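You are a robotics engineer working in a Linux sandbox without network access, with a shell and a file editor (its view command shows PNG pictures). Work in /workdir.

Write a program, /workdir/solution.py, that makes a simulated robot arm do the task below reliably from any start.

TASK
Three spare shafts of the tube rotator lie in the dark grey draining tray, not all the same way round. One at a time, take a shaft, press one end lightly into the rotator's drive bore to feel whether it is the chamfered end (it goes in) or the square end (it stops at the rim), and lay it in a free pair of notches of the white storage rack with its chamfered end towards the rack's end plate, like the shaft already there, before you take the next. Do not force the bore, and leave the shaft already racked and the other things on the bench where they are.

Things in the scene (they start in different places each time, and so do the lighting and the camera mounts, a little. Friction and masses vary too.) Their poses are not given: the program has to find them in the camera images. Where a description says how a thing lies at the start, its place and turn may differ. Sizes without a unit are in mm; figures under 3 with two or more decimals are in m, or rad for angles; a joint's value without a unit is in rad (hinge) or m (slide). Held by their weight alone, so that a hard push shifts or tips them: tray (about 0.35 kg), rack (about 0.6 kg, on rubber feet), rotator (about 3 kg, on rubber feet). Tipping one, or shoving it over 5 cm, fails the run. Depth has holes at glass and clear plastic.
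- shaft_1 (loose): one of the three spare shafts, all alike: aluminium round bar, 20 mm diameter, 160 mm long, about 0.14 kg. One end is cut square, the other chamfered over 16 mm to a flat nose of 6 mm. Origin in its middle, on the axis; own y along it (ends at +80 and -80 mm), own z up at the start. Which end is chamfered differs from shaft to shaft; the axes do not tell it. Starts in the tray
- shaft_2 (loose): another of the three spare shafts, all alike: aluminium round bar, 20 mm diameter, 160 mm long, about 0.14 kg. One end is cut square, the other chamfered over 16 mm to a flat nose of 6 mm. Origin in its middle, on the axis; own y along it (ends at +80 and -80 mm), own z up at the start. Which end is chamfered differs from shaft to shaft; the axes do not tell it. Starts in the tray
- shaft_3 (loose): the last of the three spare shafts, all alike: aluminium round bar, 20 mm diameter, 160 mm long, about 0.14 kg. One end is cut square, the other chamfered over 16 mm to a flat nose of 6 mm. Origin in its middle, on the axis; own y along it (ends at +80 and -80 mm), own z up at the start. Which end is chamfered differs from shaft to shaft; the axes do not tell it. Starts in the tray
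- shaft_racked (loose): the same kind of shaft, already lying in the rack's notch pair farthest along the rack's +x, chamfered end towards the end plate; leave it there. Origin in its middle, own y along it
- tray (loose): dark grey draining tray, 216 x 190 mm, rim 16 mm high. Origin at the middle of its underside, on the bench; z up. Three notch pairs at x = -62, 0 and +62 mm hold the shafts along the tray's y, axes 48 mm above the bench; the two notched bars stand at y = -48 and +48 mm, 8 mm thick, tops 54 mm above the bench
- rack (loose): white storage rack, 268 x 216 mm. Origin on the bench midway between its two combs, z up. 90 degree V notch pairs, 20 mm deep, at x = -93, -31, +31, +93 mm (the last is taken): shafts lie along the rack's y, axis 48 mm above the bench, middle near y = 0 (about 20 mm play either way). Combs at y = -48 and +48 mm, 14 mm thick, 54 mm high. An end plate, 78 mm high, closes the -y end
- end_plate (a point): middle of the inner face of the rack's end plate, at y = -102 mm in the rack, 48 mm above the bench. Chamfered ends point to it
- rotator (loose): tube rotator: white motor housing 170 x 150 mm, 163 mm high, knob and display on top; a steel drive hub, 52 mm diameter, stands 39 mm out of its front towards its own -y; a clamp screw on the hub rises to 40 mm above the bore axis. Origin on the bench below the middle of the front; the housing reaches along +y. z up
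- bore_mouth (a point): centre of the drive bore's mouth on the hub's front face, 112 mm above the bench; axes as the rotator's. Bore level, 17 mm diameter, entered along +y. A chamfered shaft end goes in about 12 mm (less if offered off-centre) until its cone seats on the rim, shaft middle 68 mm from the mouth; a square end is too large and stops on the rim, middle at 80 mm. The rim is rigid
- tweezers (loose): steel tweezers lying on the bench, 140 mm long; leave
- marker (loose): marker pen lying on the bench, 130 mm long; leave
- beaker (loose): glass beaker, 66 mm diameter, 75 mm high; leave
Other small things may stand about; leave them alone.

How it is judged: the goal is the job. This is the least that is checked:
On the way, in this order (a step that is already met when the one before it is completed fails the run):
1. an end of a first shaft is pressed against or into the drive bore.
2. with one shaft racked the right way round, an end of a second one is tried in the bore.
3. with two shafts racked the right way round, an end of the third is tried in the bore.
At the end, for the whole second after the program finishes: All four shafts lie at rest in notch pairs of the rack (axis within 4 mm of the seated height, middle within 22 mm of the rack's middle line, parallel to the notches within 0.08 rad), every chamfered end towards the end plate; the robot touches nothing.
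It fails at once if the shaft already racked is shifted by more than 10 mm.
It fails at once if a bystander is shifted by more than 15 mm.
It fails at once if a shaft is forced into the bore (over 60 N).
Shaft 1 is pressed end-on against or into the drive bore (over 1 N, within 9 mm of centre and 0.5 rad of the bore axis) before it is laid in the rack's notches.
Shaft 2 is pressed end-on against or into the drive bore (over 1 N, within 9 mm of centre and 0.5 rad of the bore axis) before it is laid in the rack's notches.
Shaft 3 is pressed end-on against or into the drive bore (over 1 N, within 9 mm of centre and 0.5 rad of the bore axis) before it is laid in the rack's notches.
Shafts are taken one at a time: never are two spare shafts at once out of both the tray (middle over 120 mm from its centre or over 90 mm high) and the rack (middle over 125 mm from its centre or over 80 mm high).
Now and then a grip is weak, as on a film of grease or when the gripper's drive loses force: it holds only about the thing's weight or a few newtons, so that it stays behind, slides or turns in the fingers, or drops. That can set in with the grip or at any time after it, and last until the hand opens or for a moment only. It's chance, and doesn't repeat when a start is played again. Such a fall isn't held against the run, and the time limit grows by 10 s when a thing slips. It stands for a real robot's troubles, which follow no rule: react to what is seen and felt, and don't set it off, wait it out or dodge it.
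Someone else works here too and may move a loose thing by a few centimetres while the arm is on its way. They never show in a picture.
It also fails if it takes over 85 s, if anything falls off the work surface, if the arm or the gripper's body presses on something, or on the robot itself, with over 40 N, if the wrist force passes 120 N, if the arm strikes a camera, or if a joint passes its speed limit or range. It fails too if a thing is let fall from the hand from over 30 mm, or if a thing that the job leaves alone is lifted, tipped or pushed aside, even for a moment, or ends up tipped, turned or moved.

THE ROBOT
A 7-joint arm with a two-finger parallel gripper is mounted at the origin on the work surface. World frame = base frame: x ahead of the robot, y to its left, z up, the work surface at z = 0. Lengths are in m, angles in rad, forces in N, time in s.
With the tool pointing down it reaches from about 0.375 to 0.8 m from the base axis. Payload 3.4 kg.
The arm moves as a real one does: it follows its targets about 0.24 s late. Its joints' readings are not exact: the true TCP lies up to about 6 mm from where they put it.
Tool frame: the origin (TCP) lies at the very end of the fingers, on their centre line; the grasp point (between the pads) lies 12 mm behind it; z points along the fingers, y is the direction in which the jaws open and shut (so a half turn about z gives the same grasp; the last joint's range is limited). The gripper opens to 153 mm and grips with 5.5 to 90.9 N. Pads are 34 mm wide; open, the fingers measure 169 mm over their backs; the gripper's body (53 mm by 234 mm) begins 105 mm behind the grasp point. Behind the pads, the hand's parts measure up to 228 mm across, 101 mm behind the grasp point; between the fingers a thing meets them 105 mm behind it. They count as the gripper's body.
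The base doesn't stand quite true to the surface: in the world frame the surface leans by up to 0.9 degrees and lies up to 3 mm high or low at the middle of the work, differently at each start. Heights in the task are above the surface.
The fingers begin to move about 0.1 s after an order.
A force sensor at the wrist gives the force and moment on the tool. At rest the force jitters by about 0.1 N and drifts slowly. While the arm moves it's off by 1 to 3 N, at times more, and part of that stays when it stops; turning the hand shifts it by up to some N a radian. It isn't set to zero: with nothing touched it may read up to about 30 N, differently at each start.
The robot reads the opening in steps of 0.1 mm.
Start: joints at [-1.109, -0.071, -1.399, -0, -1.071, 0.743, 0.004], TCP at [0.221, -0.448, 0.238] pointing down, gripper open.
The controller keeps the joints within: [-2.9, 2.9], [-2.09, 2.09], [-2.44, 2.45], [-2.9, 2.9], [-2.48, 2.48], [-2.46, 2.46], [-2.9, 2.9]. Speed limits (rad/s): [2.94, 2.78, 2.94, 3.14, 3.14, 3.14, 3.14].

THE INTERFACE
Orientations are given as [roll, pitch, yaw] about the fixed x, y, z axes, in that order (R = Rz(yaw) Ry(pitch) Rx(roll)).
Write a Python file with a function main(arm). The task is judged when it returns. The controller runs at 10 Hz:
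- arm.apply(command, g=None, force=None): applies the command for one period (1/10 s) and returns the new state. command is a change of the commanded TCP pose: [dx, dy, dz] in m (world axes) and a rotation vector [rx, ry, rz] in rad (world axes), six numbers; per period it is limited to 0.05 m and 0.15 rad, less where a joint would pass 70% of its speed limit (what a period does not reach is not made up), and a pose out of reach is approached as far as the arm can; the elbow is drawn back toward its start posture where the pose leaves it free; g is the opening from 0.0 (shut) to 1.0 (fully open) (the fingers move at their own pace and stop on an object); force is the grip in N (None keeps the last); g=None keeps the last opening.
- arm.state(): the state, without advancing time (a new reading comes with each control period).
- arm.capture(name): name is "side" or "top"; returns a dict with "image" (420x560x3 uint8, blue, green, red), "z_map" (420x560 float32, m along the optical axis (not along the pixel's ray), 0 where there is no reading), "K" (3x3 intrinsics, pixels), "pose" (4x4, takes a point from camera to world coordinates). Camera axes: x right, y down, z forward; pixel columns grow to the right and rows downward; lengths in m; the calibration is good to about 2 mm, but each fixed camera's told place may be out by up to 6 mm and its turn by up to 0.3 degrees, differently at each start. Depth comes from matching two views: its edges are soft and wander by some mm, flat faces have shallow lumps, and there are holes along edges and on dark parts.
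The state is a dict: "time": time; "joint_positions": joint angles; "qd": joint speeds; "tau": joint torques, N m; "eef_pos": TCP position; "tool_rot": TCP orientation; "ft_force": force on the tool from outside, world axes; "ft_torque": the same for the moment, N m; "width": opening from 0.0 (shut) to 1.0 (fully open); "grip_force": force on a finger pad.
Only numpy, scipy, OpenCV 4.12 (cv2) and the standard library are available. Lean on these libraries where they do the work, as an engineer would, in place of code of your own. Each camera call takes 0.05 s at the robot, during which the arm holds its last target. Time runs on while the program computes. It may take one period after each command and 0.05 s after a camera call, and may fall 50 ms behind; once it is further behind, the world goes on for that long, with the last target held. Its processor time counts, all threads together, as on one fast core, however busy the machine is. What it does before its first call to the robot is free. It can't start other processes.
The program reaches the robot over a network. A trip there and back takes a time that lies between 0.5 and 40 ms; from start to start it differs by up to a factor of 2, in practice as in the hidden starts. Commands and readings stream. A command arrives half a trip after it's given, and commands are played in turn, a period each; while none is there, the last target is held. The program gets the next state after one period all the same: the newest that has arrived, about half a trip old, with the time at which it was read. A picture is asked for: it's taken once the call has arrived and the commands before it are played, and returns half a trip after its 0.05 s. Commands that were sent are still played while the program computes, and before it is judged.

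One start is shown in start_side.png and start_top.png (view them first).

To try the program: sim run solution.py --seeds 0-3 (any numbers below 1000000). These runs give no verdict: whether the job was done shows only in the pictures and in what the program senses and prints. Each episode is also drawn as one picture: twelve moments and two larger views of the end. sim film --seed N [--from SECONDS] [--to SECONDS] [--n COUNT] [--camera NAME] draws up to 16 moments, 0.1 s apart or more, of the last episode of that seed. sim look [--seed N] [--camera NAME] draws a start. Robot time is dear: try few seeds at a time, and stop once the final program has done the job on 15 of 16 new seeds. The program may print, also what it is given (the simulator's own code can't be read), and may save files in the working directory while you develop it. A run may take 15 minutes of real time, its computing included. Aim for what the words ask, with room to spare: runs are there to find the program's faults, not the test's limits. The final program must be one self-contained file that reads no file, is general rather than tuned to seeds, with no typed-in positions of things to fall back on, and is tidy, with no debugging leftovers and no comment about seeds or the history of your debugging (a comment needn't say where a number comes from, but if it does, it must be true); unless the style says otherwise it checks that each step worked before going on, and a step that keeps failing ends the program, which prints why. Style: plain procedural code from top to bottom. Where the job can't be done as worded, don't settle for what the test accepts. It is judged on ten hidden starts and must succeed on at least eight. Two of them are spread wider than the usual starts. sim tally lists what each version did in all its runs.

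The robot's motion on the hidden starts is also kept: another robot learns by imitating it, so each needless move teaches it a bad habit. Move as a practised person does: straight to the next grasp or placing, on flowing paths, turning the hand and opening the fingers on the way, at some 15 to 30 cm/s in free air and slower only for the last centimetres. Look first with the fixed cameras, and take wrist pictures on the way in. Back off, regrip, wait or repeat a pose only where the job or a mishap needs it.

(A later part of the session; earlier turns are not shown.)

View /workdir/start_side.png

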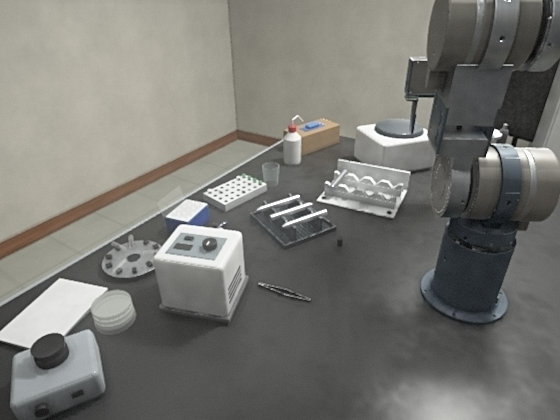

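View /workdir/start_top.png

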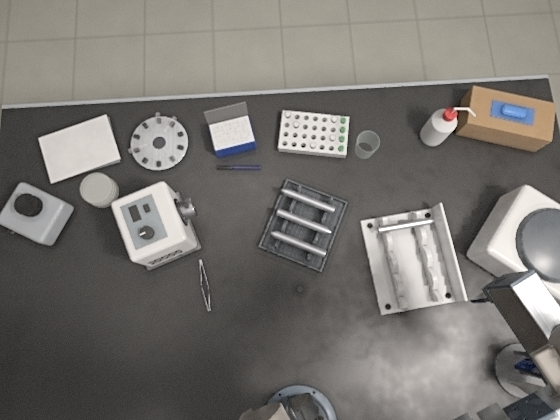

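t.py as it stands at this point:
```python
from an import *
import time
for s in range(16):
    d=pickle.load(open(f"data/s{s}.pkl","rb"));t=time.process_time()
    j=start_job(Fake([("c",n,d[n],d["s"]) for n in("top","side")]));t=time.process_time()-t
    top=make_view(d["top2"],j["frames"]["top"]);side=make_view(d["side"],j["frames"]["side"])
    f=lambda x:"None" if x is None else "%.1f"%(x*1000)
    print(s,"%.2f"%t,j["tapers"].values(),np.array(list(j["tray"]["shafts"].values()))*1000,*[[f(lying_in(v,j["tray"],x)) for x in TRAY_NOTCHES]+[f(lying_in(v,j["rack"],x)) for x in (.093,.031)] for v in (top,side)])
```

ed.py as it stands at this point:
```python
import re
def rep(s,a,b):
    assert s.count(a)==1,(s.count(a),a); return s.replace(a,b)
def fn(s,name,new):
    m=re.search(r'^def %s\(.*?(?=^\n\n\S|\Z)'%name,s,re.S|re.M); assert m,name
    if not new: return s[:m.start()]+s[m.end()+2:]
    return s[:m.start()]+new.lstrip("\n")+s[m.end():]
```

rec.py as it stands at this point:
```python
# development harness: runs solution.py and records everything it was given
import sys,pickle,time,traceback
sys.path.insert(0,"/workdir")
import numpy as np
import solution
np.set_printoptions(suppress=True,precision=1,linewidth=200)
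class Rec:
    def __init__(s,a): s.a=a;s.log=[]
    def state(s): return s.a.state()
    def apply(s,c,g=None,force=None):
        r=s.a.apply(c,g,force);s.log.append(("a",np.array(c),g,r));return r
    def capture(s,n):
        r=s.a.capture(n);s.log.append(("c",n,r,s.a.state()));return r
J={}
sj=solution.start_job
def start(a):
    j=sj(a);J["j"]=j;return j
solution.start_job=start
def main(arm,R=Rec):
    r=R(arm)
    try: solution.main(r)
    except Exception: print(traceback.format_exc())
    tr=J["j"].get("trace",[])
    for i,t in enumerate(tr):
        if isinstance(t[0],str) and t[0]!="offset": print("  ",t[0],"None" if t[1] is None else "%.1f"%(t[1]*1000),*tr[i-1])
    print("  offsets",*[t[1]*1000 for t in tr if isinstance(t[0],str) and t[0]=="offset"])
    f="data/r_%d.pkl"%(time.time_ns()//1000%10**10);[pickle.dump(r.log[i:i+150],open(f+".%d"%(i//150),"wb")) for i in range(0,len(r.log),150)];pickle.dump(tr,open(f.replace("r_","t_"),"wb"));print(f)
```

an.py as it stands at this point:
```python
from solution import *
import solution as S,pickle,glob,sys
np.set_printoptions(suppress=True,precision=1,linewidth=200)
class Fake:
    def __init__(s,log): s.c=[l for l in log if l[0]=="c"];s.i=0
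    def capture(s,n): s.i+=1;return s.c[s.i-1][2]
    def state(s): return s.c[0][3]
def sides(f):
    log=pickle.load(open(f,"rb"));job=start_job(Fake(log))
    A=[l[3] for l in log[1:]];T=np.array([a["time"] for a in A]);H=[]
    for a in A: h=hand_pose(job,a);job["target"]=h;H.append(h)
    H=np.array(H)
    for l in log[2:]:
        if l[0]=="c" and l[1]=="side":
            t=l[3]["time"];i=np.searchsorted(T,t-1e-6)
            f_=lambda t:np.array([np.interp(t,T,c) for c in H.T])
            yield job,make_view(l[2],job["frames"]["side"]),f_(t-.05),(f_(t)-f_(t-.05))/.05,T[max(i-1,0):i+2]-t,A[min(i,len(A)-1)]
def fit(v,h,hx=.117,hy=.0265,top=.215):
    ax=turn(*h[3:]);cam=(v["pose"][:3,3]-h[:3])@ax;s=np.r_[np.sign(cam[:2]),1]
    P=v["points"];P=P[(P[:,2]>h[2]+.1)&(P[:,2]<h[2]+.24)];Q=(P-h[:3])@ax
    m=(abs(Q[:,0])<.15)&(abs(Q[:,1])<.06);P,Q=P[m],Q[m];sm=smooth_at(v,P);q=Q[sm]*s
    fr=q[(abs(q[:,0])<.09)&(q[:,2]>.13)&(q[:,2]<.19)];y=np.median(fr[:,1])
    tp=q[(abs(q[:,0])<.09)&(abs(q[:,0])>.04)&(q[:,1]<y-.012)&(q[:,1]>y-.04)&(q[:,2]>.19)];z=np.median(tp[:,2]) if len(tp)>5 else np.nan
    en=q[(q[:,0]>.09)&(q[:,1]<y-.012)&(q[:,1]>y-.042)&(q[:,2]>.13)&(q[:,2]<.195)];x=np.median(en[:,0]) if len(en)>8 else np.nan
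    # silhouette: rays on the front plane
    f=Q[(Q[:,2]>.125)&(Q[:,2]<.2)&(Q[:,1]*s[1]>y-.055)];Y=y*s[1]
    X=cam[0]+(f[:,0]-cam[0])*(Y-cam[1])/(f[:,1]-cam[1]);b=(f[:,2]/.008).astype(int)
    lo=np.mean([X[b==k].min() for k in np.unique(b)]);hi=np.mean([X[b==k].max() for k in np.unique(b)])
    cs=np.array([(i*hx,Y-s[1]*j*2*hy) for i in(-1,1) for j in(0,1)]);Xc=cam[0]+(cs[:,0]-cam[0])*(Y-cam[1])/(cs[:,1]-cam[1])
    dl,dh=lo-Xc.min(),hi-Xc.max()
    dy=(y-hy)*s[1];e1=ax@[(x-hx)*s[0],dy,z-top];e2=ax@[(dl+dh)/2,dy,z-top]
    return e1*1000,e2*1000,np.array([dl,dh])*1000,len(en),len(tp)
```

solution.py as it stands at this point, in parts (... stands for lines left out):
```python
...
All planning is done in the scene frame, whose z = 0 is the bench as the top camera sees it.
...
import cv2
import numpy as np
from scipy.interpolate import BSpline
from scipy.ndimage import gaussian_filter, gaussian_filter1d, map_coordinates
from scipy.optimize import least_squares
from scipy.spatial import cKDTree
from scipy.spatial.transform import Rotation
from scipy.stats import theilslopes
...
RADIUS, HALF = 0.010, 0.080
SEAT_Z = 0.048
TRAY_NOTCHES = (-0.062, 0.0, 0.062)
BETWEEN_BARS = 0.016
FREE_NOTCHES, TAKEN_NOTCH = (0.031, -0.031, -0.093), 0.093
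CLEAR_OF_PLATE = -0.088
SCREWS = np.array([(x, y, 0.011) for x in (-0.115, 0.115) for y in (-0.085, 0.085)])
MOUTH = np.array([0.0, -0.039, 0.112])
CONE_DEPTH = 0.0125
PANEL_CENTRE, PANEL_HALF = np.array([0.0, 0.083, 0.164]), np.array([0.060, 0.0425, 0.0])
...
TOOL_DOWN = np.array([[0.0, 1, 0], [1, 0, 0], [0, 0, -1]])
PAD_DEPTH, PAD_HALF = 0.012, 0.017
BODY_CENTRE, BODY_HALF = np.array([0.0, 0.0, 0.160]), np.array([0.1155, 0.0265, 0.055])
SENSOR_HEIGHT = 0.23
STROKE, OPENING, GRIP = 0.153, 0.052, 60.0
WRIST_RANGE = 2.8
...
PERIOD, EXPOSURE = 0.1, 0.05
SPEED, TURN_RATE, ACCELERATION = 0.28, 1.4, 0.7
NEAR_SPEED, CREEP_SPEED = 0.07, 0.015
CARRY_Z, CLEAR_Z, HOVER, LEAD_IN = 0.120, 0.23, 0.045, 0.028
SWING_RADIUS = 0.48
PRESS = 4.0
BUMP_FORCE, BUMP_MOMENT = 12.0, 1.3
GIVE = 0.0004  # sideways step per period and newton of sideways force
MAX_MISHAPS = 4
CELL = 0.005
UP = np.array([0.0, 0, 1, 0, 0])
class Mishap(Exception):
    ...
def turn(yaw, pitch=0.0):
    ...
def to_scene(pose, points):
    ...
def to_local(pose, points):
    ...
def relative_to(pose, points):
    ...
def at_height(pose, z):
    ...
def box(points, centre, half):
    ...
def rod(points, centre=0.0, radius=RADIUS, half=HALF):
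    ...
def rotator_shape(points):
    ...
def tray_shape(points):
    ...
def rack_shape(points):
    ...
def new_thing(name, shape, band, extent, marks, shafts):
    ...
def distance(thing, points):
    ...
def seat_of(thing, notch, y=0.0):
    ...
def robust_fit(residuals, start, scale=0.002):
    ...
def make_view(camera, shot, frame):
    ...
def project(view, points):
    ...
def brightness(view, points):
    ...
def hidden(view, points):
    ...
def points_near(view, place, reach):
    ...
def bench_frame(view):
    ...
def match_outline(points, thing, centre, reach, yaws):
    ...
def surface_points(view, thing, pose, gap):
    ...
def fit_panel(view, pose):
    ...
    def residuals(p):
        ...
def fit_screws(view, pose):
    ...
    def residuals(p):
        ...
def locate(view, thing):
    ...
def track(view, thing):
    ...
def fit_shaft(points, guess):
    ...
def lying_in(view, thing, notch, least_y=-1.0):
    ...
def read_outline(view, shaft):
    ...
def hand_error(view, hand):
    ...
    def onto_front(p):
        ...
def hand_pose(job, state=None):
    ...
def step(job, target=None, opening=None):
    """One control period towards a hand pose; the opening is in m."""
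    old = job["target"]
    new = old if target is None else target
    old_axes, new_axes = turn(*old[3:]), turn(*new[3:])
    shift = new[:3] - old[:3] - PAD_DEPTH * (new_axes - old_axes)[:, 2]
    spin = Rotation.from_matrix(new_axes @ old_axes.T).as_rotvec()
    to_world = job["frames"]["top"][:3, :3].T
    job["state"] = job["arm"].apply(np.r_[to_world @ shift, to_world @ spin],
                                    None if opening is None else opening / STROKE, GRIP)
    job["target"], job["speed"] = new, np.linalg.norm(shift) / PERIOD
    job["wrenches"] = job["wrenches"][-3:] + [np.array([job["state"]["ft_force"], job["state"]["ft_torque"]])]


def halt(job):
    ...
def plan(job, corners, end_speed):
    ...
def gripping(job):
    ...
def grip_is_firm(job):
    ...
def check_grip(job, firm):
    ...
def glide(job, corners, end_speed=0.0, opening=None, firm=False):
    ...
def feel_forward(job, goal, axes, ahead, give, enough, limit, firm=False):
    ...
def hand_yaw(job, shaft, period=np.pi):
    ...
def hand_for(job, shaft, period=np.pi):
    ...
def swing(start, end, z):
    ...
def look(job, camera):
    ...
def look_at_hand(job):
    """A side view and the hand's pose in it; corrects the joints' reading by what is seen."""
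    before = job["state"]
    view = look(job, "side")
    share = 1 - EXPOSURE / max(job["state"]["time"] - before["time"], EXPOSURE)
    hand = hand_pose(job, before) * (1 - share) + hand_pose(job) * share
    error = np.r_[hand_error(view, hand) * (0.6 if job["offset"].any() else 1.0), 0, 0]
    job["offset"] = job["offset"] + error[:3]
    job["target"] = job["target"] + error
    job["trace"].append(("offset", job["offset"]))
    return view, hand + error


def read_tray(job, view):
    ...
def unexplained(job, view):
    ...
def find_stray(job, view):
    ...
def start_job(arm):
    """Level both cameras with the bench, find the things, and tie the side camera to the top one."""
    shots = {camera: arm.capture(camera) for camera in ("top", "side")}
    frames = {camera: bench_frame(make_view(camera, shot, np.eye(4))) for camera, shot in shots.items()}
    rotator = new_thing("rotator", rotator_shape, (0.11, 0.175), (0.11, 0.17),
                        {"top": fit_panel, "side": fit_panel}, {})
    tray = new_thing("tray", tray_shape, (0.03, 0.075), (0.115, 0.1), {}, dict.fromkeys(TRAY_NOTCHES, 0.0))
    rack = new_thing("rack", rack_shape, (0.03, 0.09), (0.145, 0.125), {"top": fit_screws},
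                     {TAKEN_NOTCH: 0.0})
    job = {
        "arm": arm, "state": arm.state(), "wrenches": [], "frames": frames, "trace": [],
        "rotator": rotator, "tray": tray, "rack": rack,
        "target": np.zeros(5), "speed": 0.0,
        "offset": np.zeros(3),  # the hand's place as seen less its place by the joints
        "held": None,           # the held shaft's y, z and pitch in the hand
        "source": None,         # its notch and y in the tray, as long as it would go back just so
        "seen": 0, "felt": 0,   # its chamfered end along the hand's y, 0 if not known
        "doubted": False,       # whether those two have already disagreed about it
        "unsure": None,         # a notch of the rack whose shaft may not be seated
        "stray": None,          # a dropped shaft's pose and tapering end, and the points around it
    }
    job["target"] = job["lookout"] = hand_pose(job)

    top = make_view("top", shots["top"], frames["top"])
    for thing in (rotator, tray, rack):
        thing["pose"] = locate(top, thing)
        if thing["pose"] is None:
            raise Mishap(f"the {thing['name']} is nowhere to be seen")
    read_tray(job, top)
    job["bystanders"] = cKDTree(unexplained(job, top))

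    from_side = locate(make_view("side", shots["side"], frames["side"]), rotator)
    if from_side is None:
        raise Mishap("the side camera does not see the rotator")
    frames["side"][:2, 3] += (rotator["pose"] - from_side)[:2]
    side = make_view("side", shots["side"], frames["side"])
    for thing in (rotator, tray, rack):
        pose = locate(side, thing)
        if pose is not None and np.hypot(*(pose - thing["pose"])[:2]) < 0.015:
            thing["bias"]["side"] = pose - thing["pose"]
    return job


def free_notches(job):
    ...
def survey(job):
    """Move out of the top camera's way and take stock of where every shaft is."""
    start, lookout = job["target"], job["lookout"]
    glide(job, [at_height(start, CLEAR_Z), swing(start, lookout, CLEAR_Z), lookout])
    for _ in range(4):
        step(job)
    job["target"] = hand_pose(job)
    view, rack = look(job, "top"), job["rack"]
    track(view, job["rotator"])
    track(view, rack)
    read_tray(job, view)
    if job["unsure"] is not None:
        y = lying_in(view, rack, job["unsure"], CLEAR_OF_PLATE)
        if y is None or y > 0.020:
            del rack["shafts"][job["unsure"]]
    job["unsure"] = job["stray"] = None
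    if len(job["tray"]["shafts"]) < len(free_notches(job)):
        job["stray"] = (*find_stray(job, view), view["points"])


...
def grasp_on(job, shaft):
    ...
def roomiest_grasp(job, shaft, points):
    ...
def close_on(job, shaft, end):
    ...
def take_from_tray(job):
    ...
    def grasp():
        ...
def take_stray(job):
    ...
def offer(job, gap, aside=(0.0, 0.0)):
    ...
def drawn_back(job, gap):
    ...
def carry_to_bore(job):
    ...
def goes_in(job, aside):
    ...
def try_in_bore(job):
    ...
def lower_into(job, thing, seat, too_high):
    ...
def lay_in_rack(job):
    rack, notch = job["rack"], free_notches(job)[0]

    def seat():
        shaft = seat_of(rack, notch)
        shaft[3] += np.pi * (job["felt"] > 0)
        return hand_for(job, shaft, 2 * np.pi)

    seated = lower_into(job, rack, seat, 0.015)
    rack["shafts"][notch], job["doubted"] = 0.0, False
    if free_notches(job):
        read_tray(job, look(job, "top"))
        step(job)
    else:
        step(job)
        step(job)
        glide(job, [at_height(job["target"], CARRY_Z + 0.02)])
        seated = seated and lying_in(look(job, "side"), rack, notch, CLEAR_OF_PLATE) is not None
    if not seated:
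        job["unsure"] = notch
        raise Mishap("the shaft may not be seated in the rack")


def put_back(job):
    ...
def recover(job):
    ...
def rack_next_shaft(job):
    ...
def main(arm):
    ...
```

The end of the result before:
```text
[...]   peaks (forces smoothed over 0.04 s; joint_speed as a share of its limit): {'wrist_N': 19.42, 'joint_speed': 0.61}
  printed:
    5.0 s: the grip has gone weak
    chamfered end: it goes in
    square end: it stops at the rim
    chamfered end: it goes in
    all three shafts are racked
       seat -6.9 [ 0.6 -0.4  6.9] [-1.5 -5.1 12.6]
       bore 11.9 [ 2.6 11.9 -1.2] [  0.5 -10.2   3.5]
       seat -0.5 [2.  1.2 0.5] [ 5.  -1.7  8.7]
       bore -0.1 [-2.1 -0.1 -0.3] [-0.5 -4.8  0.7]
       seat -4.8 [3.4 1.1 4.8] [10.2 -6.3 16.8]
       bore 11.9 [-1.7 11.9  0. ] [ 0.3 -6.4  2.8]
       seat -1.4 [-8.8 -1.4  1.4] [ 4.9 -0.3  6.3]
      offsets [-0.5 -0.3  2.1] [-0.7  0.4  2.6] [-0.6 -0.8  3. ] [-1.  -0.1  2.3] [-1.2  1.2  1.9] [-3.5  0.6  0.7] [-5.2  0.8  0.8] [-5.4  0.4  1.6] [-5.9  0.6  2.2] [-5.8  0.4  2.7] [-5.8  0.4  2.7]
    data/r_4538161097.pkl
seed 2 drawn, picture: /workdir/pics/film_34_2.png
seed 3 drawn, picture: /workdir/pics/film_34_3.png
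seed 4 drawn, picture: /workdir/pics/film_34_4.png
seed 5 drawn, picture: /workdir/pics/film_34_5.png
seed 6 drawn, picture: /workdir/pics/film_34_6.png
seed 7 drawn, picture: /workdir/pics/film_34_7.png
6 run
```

```bash
cd /workdir; python3 - <<'E'
s=open('an.py').read()
s=s.replace('log=pickle.load(open(f,"rb"));job','log=load(f);job').replace('make_view(l[2]','make_view("side",l[2]')
s=s[:s.index("def fit")]+'''
def load(f): return sum([pickle.load(open(g,"rb")) for g in sorted(glob.glob(f+"*"))],[])
'''
open('an.py','w').write(s)
E
cat > t.py <<'E'
from an import *
def neck(v,h):
    P=points_near(v,h,.08);Q=P-h[:3];m=(Q[:,2]>.24)&(Q[:,2]<.285)&(np.hypot(Q[:,0],Q[:,1])<.04);P,Q=P[m],Q[m]
    st=cv2.morphologyEx(v["depth"],cv2.MORPH_GRADIENT,np.ones((3,3),np.uint8));Q=Q[map_coordinates(st,project(v,P)[:2],order=0)<.02]
    r=robust_fit(lambda p:np.hypot(*(Q[:,:2]-p).T)-.023,np.zeros(2));return r*1000
def prof(v,h,z0,z1,w=.13):
    c=v["pose"][:3,3]-h[:3];t=np.array([-c[1],c[0],0]);t/=np.linalg.norm(t)
    s=np.arange(-w,w,.0005);return s,brightness(v,h[:3]+s[:,None,None]*t+np.linspace(z0,z1,20)[None,:,None]*[0,0,1]),t
for f in sorted(glob.glob("data/h_*"))+[g[:-2] for g in sorted(glob.glob("data/r_*.0"))]:
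  print(f)
  for job,v,h,vel,dt,a in sides(f):
    if np.linalg.norm(vel[:3])<.09 and h[2]>.095 and h[1]>-.05:
      e=hand_error(v,h);s,p,t=prof(v,h+np.r_[e,0,0],.245,.28,.04);g=abs(gaussian_filter1d(p,3,axis=0,order=1)).mean(1)
      L=s[s<-.012][g[s<-.012].argmax()];R=s[s>.012][g[s>.012].argmax()]
      print("  ",h*[1000,1000,1000,10,100],"body",e*1000,"neck",neck(v,h+np.r_[e,0,0]),"col %.1f w %.1f"%((L+R)*500,(R-L)*1000),t[:2])
E
python3 t.py
```

```text
data/h_3857910347.pkl
   [497.7  45.5 112.2  -5.   -0.1] body [1.9 2.2 1.4] neck [-0.9  1.6] col 1.3 w 50.5 [-0.8 -0.5]
   [498.2  45.6 112.2  -1.   -0. ] body [0.5 3.7 0.2] neck [2.1 2.4] col 0.5 w 50.0 [-0.8 -0.5]
   [498.2  45.6 112.2   3.   -0. ] body [ 0.5  3.4 -1.9] neck [0.1 2.4] col 0.0 w 50.0 [-0.8 -0.5]
   [498.   45.6 112.2   6.   -0. ] body [ 1.4  4.1 -1.4] neck [1.  3.1] col 1.0 w 50.0 [-0.8 -0.5]
   [498.   45.7 112.2   9.   -0. ] body [ 2.   4.9 -0.7] neck [-0.8  1.6] col 2.0 w 50.0 [-0.8 -0.5]
   [497.9  45.6 112.2  27.   -0. ] body [-2.4  5.7 -1.2] neck [2.3 2. ] col 0.8 w 49.5 [-0.8 -0.5]
   [497.9  45.6 112.2  31.   -0. ] body [-0.5  3.6  0. ] neck [1.8 1.1] col 2.0 w 50.0 [-0.8 -0.5]
   [498.   45.6 112.2  36.   -0. ] body [-0.8  2.7 -1.6] neck [2.1 3.2] col 1.8 w 50.5 [-0.8 -0.5]
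data/h_3858059632.pkl
   [504.   47.7 113.1  -5.   -0.1] body [-3.2  2.  -1.8] neck [-1.5  4. ] col 1.3 w 50.5 [-0.8 -0.5]
   [503.4  47.4 113.   -1.   -0.2] body [-5.5  1.3 -0.6] neck [-0.7  3. ] col -0.5 w 50.0 [-0.8 -0.5]
   [503.3  47.4 113.    3.   -0.1] body [-4.5  0.3  0.3] neck [-1.6  3. ] col 0.8 w 50.5 [-0.8 -0.5]
   [503.4  47.4 113.    6.   -0.2] body [-3.1  0.7  0. ] neck [-3.2  3.3] col 2.5 w 51.0 [-0.8 -0.5]
   [503.4  47.4 113.    9.   -0.1] body [-3.4  0.3  0.2] neck [-1.3  1.7] col 1.8 w 50.5 [-0.8 -0.5]
   [503.6  47.4 113.   27.   -0.2] body [-1.2  1.2 -1.7] neck [0.9 1.2] col 0.3 w 49.5 [-0.8 -0.5]
   [503.6  47.4 113.   31.   -0.1] body [-2.7  1.2  1.6] neck [1.3 2.1] col -1.7 w 50.5 [-0.8 -0.5]
   [503.7  47.5 113.   36.   -0.1] body [-1.9  1.   0.5] neck [-1.1  2.6] col -2.5 w 50.0 [-0.8 -0.5]
data/r_4496616676.pkl
   [470.4 174.7 116.2  -3.9   0.2] body [-1.5  3.9  0.3] neck [-0.8  0.7] col 0.5 w 49.0 [-0.8 -0.6]
   [485.6 211.3 113.4  -4.2  -0.7] body [-0.8  3.4 -1.4] neck [2.4 1.6] col -1.5 w 50.0 [-0.8 -0.6]
   [472.1 174.9 116.2  -3.9   0.1] body [-1.   3.6  0.6] neck [-1.1  0.8] col 1.5 w 50.0 [-0.8 -0.6]
   [491.6 223.9 112.6  -4.2  -0.5] body [-1.2  4.2 -0.9] neck [2.2 0.7] col -0.2 w 49.5 [-0.8 -0.6]
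   [475.2 176.4 116.6  27.4  -0.4] body [-2.6  4.   0.6] neck [-2.4  0.7] col 2.0 w 50.0 [-0.8 -0.6]
   [491.1 221.3 113.5  27.2   0.4] body [-2.6  5.2 -1. ] neck [1.3 0.3] col 0.8 w 49.5 [-0.8 -0.6]
data/r_4496981806.pkl
   [595.1 147.3 115.1   1.2  -0.2] body [6.4 5.9 1.3] neck [1.1 4.1] col -2.0 w 49.0 [-0.8 -0.6]
   [611.5 186.7 113.8   1.4  -0.5] body [6.5 6.5 1.4] neck [2.1 4.1] col -2.0 w 48.0 [-0.7 -0.7]
   [616.8 136.6 115.8  32.7  -0.2] body [ 4.7  6.7 -0.7] neck [-1.4  1.8] col 0.0 w 53.0 [-0.8 -0.7]
   [611.5 187.2 114.6  32.9  -0.1] body [3.2 5.6 1.3] neck [-0.4  3.6] col 0.8 w 48.5 [-0.7 -0.7]
   [614.9 139.  114.8   1.3  -0.2] body [7.6 6.7 0.6] neck [0.4 2.6] col 0.0 w 48.0 [-0.8 -0.7]
   [611.4 174.9 114.5   1.5  -0.5] body [6.7 6.6 1.3] neck [1.3 4.1] col -1.2 w 48.5 [-0.7 -0.7]
data/r_4501902973.pkl
   [514.8 192.8 115.9   1.1  -0.3] body [-6.5  1.8  0. ] neck [0.6 2.9] col 0.3 w 50.5 [-0.8 -0.6]
   [510.1 242.8 113.6   1.3  -0.7] body [-4.7  1.4 -0.5] neck [-1.8  4.4] col 0.0 w 50.0 [-0.8 -0.6]
   [514.6 194.9 117.6  32.6  -0.2] body [-2.9  1.3  1.5] neck [3.2 2.5] col -1.0 w 50.0 [-0.8 -0.6]
   [509.4 243.5 115.3  32.7  -0.1] body [-2.8  1.3 -0.2] neck [1.1 2.3] col -1.5 w 50.0 [-0.8 -0.6]
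   [517.6 193.8 116.3   1.2  -0.3] body [-6.   1.7  0.4] neck [0.5 3.8] col 0.3 w 50.5 [-0.8 -0.6]
   [513.1 231.3 115.5   1.3  -0.7] body [-7.   1.1 -1.8] neck [-1.4  3.2] col -1.5 w 50.0 [-0.8 -0.6]
data/r_4505426922.pkl
   [480.1 205.6 112.3  -1.   -0.2] body [-0.2 -0.1  4.5] neck [0.6 3.1] col -0.5 w 48.0 [-0.8 -0.6]
   [474.  280.8 110.1  -1.2  -0.7] body [ 0.  -0.5  7.3] neck [1.6 4. ] col -2.5 w 48.0 [-0.8 -0.6]
   [471.3 227.4 112.6  30.4  -0.5] body [-4.5  0.7  4.1] neck [-3.7  1. ] col 3.3 w 48.5 [-0.8 -0.6]
   [474.  275.7 109.9  30.3   0.1] body [-3.7  0.3  4.6] neck [-2.6  2.2] col 1.5 w 48.0 [-0.8 -0.6]
   [470.1 226.2 112.6  -1.   -0.2] body [-0.2 -0.2  4.7] neck [0.6 2.7] col -0.7 w 47.5 [-0.8 -0.6]
   [471.  263.8 110.2  -1.1  -0.6] body [ 0.7 -0.1  6.9] neck [-1.3  1.9] col -1.5 w 48.0 [-0.8 -0.6]
data/r_4538161097.pkl
   [579.9 238.6 111.5   4.    0.1] body [-1.6  1.9  1.7] neck [-1.7  0.5] col 1.3 w 48.5 [-0.7 -0.7]
   [567.5 286.  109.4   4.1  -0.3] body [0.  3.2 3.7] neck [-1.7  1.4] col 1.8 w 48.5 [-0.7 -0.7]
   [585.1 237.1 113.5  35.4   0. ] body [-5.4  0.2  2.5] neck [-5.9  0.7] col 4.3 w 48.5 [-0.7 -0.7]
   [572.3 273.2 111.7  35.5   0.4] body [-4.7  1.1  3. ] neck [-5.5  1. ] col 4.5 w 49.0 [-0.7 -0.7]
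   [586.8 237.4 112.   35.4   0. ] body [-5.7  0.4  2.8] neck [-3.8  1.4] col 3.8 w 48.5 [-0.7 -0.7]
   [568.2 284.2 111.4  35.5   0.4] body [-4.3  1.2  2. ] neck [-5.8  0.9] col 5.3 w 48.5 [-0.7 -0.7]
data/r_4539666254.pkl
   [634.7  92.1 113.1   3.2  -0.3] body [-3.3  2.1  3. ] neck [-3.7  3.8] col 2.5 w 50.0 [-0.8 -0.6]
   [624.9 136.9 111.6   3.3  -0.5] body [-4.8  1.8  2. ] neck [-1.   3.8] col 1.3 w 50.5 [-0.7 -0.7]
   [632.6  92.8 112.5  34.6  -0.2] body [-0.6  2.4  2.4] neck [-0.6  4.6] col 1.5 w 50.0 [-0.8 -0.6]
   [633.1  91.8 110.6   3.1   0.2] body [-3.8  1.3  4.1] neck [-2.2  3.5] col 2.5 w 50.0 [-0.8 -0.6]
   [627.5 125.4 109.    3.2  -0.2] body [-4.3  2.1  1.9] neck [-1.9  3.7] col 2.3 w 49.5 [-0.8 -0.7]
   [636.9  92.2 110.7   3.1   0.2] body [-4.1  2.1  3.3] neck [-1.   3.8] col 2.8 w 49.5 [-0.8 -0.6]
   [623.9 139.5 108.9   3.2   0.1] body [-4.6  2.   2.3] neck [-3.3  1.3] col 2.5 w 50.0 [-0.7 -0.7]
```

```bash
cd /workdir; python3 - <<'E'
from ed import *
s=open('solution.py').read()
s=fn(s,"hand_pose",'''
def hand_axes(job, state):
    return job["frames"]["top"][:3, :3] @ Rotation.from_euler("xyz", state["tool_rot"]).as_matrix() @ TOOL_DOWN


def hand_pose(job, state=None):
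    """The measured hand pose."""
    state = state or job["state"]
    frame, axes = job["frames"]["top"], hand_axes(job, state)
    point = frame[:3, :3] @ state["eef_pos"] + frame[:3, 3] + job["offset"] + PAD_DEPTH * axes[:, 2]
    yaw = np.arctan2(axes[1, 0], axes[0, 0])
    yaw += 2 * np.pi * np.round((job["target"][3] - yaw) / (2 * np.pi))
    return np.r_[point, yaw, np.arcsin(axes[2, 1])]


def adopt_pose(job):
    """With the arm at rest, take its measured pose for the controller's target."""
    job["target"], job["axes"] = hand_pose(job), hand_axes(job, job["state"])
''')
s=rep(s,"old_axes, new_axes = turn(*old[3:]), turn(*new[3:])","old_axes, new_axes = job[\"axes\"], turn(*new[3:])")
s=rep(s,'job["target"], job["speed"] = new, np','job["target"], job["axes"], job["speed"] = new, new_axes, np')
s=rep(s,'''    job["target"] = job["lookout"] = hand_pose(job)
''','''    adopt_pose(job)
    job["lookout"] = job["target"]
''')
s=rep(s,'''    job["target"] = hand_pose(job)
    view, rack''','''    adopt_pose(job)
    view, rack''')
s=rep(s,'''        shaft = seat_of(rack, notch)
        shaft[3] +=''','''        shaft = seat_of(rack, notch + job["trim"])
        shaft[3] +=''')
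s=rep(s,'''    rack["shafts"][notch], job["doubted"] = 0.0, False
''','''    rack["shafts"][notch], job["doubted"] = 0.0, False
    if seated:
        job["trim"] = to_local(rack["pose"], hand_pose(job)[:3])[0] - notch
''')
s=rep(s,'''        "held": None, ''','''        "trim": 0.0,            # how far along the rack's x its notches were felt to be from where seen
        "held": None, ''')
s=rep(s,'(0.6 if job["offset"].any()','(0.5 if job["offset"].any()')
open('solution.py','w').write(s)
E
cat > t.py <<'E'
from an import *
for f in [g[:-2] for g in sorted(glob.glob("data/r_*.0"))]:
  log=load(f);job=start_job(Fake(log))
  l=[l for l in log if l[0]=="c" and l[1]=="side"][-1]
  v=make_view("side",l[2],job["frames"]["side"]);print(f,l[3]["time"],[lying_in(v,job["rack"],x,CLEAR_OF_PLATE) for x in FREE_NOTCHES],job["rack"]["bias"]["side"]*1000,job["tray"]["bias"]["side"]*1000)
E
python3 t.py; rm -f data/r_* data/t_*;  sim run rec.py --seeds 8-15
```

```text
data/r_4496616676.pkl 33.7583 [np.float64(-0.0053966250309781805), np.float64(-0.0033696327299473344), np.float64(-0.005259036913388579)] [6.7 3.8 8.7] [  2.1   1.2 -22.6]
data/r_4496981806.pkl 34.5417 [np.float64(-0.00581420789188978), np.float64(-0.004181494053723883), np.float64(-0.0014210546948301274)] [ 7.3 11.3 -7.5] [  3.9   6.7 -18.6]
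data/r_4501902973.pkl 35.9583 [np.float64(-0.0010101460802237924), np.float64(-0.0011910673111417815), np.float64(-0.005924426249637099)] [7.3 0.4 9.7] [ 2.3 -2.3  0.2]
data/r_4505426922.pkl 35.6167 [np.float64(-0.0009433139328690348), np.float64(0.00044851971240686823), np.float64(-0.002357637279026917)] [-0.2  4.1 -0.4] [ 0.1  1.4 -6.8]
data/r_4538161097.pkl 46.05 [np.float64(-0.004779528958569754), np.float64(-0.0064170047316876744), np.float64(-0.003614400468587355)] [2.9 2.9 2.7] [2.5 3.6 4.7]
data/r_4539666254.pkl 49.575 [np.float64(-0.005470745882575162), np.float64(-0.002091694766637965), np.float64(-0.0036036933855096865)] [ 2.4  4.2 13.9] [0.8 0.2 4.3]
seed 8: ran (35.97 s, 0.28 s of it while the program computed)
  peaks (forces smoothed over 0.04 s; joint_speed as a share of its limit): {'wrist_N': 25.03, 'joint_speed': 0.58}; upsets: ['rotator was moved 16 mm at 5.0 s']
  printed:
    the rotator has been moved by 15 mm
    chamfered end: it goes in
    square end: it stops at the rim
    chamfered end: it goes in
    all three shafts are racked
       bore 12.7 [-0.2 12.7 -0.3] [ 2.7 -5.8 -2.3]
       seat 0.6 [ 0.3  0.1 -0.6] [ 2.5 -0.8  4.5]
       bore -0.9 [-0.4 -0.9  0.1] [ 1.  -5.9  0.2]
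       seat 0.6 [ 0.1  0.1 -0.6] [ 3.5 -1.9  6.7]
       bore 12.1 [-0.2 12.1  0. ] [ 2.6 -8.3  0.6]
       seat 0.4 [ 0.3 -0.3 -0.4] [ 0.8 -2.5 15.6]
      offsets [-0.2 -0.5  9.8] [-0.   0.3  8.3] [ 0.1 -0.   7.6] [-0.6 -0.7  7.5] [-0.8  0.2  8.8] [-0.2 -0.6  8.3] [-0.4 -0.6  8.3] [-0.2  0.1  9.8] [ 0.1 -0.4  8.7]
    data/r_4654341808.pkl
seed 9: ran (37.22 s, 0.28 s of it while the program computed)
  peaks (forces smoothed over 0.04 s; joint_speed as a share of its limit): {'wrist_N': 22.7, 'joint_speed': 0.59}; upsets: ['rotator was moved 22 mm at 5.1 s']
  printed:
    the rotator has been moved by 22 mm
    square end: it stops at the rim
    chamfered end: it goes in
    chamfered end: it goes in
    all three shafts are racked
       bore 1.0 [-0.4  1.   0.3] [ 1.1 -7.4  1.5]
       seat 2.4 [ 0.5 -0.7 -2.4] [-1.3 -3.1 19. ]
       bore 12.9 [-0.1 12.9  0.2] [ 2.6 -7.3  0.4]
       seat 1.3 [ 0.9  0.5 -1.3] [ 4.3 -7.4 16.4]
       bore 11.9 [-0.4 11.9  0.4] [ 0.1 -5.9  1.9]
       seat 0.1 [-0.5 -0.4 -0.1] [-3.6 -2.2  5.8]
      offsets [10.7  5.2  3.3] [10.6  5.4  2.1] [8.8 5.  1.6] [8.4 5.1 2.2] [9.2 5.5 1.7] [7.9 5.2 1.4] [7.9 5.5 2.6] [8.2 5.7 1.3] [7.4 5.7 1.3]
    data/r_4655252700.pkl
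seed 10: ran (35.83 s, 0.4 s of it while the program computed)
  peaks (forces smoothed over 0.04 s; joint_speed as a share of its limit): {'wrist_N': 30.21, 'joint_speed': 0.57}
  printed:
    square end: it stops at the rim
    chamfered end: it goes in
    chamfered end: it goes in
    all three shafts are racked
       bore 2.5 [0.2 2.5 0.6] [ 1.3 -4.2  0.2]
       seat -1.7 [-0.7 -0.5  1.7] [-4.5 -2.5  8.2]
       bore 13.7 [-0.2 13.7  0.1] [ 2.1 -5.4 -3.5]
       seat -1.7 [0.6 0.6 1.7] [ 4.4 -2.   7.8]
       bore 13.2 [-1.1 13.2 -0.3] [-1.2 -7.3 -3.8]
       seat -0.8 [ 0.1 -0.5  0.8] [-2.7 -4.5 23.8]
      offsets [-0.4  0.1  3.9] [-0.4  1.3  3.9] [-0.5  1.5  3.6] [-0.7  1.1  2.7] [-0.2  1.1  2.5] [-0.9  1.3  2.2] [-0.4  2.2  2.1] [-0.2  2.7  3.1] [-1.3  2.6  2.7]
    data/r_4649752353.pkl
seed 11: ran (34.73 s, 0.3 s of it while the program computed)
  peaks (forces smoothed over 0.04 s; joint_speed as a share of its limit): {'wrist_N': 30.14, 'joint_speed': 0.55}
  printed:
    chamfered end: it goes in
    chamfered end: it goes in
    square end: it stops at the rim
    all three shafts are racked
       bore 12.4 [ 0.7 12.4  0.2] [ 4.7 -6.6 -0.6]
       seat -1.0 [ 0.3 -0.1  1. ] [ 3.1 -0.4  4.2]
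       bore 12.5 [ 0.8 12.5  0.7] [ 3.5 -7.9  4.5]
       seat -1.0 [-0.4  0.1  1. ] [-3.6 -2.9  4.5]
       bore -0.3 [-0.5 -0.3  0. ] [ 0.9 -8.7  1.2]
       seat -0.1 [-0.3 -0.   0.1] [-5.5 -5.4 21.2]
      offsets [-5.3  1.4  5.7] [-5.2  2.3  5.1] [-6.4  2.2  4.9] [-6.   2.2  4. ] [-5.3  2.6  3.8] [-6.2  2.5  4.8] [-7.   2.9  4.4] [-6.1  2.9  4.8] [-6.3  2.3  5.3]
    data/r_4652874382.pkl
seed 12: ran (46.72 s, 0.37 s of it while the program computed)
  peaks (forces smoothed over 0.04 s; joint_speed as a share of its limit): {'wrist_N': 34.85, 'joint_speed': 0.6}
  printed:
    chamfered end: it goes in
    17.2 s: the grip has gone weak
    chamfered end: it goes in
    square end: it stops at the rim
    all three shafts are racked
       bore 10.0 [-0.3 10.   0.1] [ 0.4 -9.4 -3.5]
       seat -1.8 [0.7 0.2 1.8] [ 6.4 -2.  11.7]
       seat -2.0 [0.1 0.4 2. ] [ 6.2 -6.6 24.1]
       bore 8.3 [-0.2  8.3 -1.4] [ 0.8 -7.1  0.8]
       seat -1.2 [-0.1  2.1  1.2] [-1.3 -6.4 16.1]
       bore -4.1 [-1.6 -4.1 -0.1] [ 0.  -6.7  0.7]
       seat -2.8 [0.6 1.9 2.8] [  3.4 -12.3  27.3]
      offsets [ 2.6  4.7 -2.4] [ 2.9  6.3 -1.1] [ 1.4  6.2 -1.3] [ 1.7  6.5 -1.8] [ 1.2  7.6 -1.2] [ 0.5  7.  -1.3] [ 1.3  6.5 -1.6] [ 2.2  7.2 -0.6] [ 1.8  7.1 -1.2] [ 1.2  8.1 -0.6] [ 1.2  7.9 -0.6] [ 1.3  7.5 -0.7]
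    data/r_4702281376.pkl
seed 13: ran (35.43 s, 0.29 s of it while the program computed)
  peaks (forces smoothed over 0.04 s; joint_speed as a share of its limit): {'wrist_N': 33.79, 'joint_speed': 0.56}; upsets: ['rotator was moved 32 mm at 4.3 s']
  printed:
    the rotator has been moved by 32 mm
    square end: it stops at the rim
    chamfered end: it goes in
    chamfered end: it goes in
    all three shafts are racked
       bore 1.0 [-0.1  1.   0.2] [ 1.  -6.8  0. ]
       seat -2.3 [-6.  -1.1  2.3] [ 2.  -2.  16.5]
       bore 13.0 [-0.3 13.   0.2] [-0.4 -4.8  2.7]
       seat -0.6 [-1.   0.7  0.6] [  0.3 -11.   21.4]
       bore 12.9 [-0.8 12.9  0.4] [-2.5 -7.1  5.7]
       seat -1.8 [-0.4 -0.2  1.8] [-4.8 -5.8 27.6]
      offsets [1.1 4.7 8.3] [1.6 5.5 7.3] [1.7 5.7 6.6] [1.4 5.6 5.9] [2.6 6.3 7.2] [1.8 6.3 7.5] [2.  5.8 7.7] [2.6 5.9 7.1] [1.3 6.1 7.5]
    data/r_4690618360.pkl
seed 14: ran (34.3 s, 0.33 s of it while the program computed)
  peaks (forces smoothed over 0.04 s; joint_speed as a share of its limit): {'wrist_N': 12.2, 'joint_speed': 0.54}
  printed:
    chamfered end: it goes in
    square end: it stops at the rim
    chamfered end: it goes in
    all three shafts are racked
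       bore 12.0 [ 0.7 12.  -0.3] [ 3.7 -6.9 -1.1]
       seat -1.1 [ 0.6 -0.1  1.1] [ 5.7 -1.3  7.8]
       bore 0.6 [-0.3  0.6  0.1] [ 0.4 -4.2  0.6]
       seat -1.4 [ 1.1 -0.1  1.4] [ 7.3 -3.2 11.3]
       bore 10.8 [ 0.2 10.8  0. ] [ 2.7 -6.3  0.2]
       seat -1.0 [-0.3  0.1  1. ] [-3.7 -3.3  5.3]
      offsets [-2.8  8.1  6.3] [-2.2  8.1  6.1] [-3.6  8.3  5.4] [-3.6  7.8  5. ] [-2.5  8.2  6.2] [-4.3  8.8  5.8] [-4.4  8.4  6.4] [-4.   8.4  6.1] [-4.3  8.2  5.7]
    data/r_4690292881.pkl
seed 15: ran (34.59 s, 0.3 s of it while the program computed)
  peaks (forces smoothed over 0.04 s; joint_speed as a share of its limit): {'wrist_N': 14.54, 'joint_speed': 0.59}
  printed:
    square end: it stops at the rim
    chamfered end: it goes in
    chamfered end: it goes in
    all three shafts are racked
       bore -2.6 [-0.  -2.6  0.7] [-0.1 -7.   0.7]
       seat -2.1 [-1.5 -0.4  2.1] [-8.1 -4.7 13.3]
       bore 9.8 [ 1.5  9.8 -1.1] [ 1.5 -5.5 -0.4]
       seat -1.5 [-0.   0.5  1.5] [ 2.3 -0.7  4.1]
       bore 9.3 [0.  9.3 0.5] [ 1.  -7.4 -1.6]
       seat -1.7 [-0.8 -0.5  1.7] [-6.1 -4.9 10.1]
      offsets [ 0.3  7.4 -3. ] [ 1.  8. -3.] [ 0.   7.9 -2.3] [-0.4  7.6 -0.8] [-1.1  8.3 -2. ] [-0.6  8.  -2.5] [-0.9  7.7 -1.7] [-1.6  8.2 -2. ] [-1.9  7.9 -1.4]
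    data/r_4694628356.pkl
seed 8 drawn, picture: /workdir/pics/film_42_8.png
seed 9 drawn, picture: /workdir/pics/film_42_9.png
seed 10 drawn, picture: /workdir/pics/film_42_10.png
seed 11 drawn, picture: /workdir/pics/film_42_11.png
seed 12 drawn, picture: /workdir/pics/film_42_12.png
seed 13 drawn, picture: /workdir/pics/film_42_13.png
seed 14 drawn, picture: /workdir/pics/film_42_14.png
seed 15 drawn, picture: /workdir/pics/film_42_15.png
8 run
```

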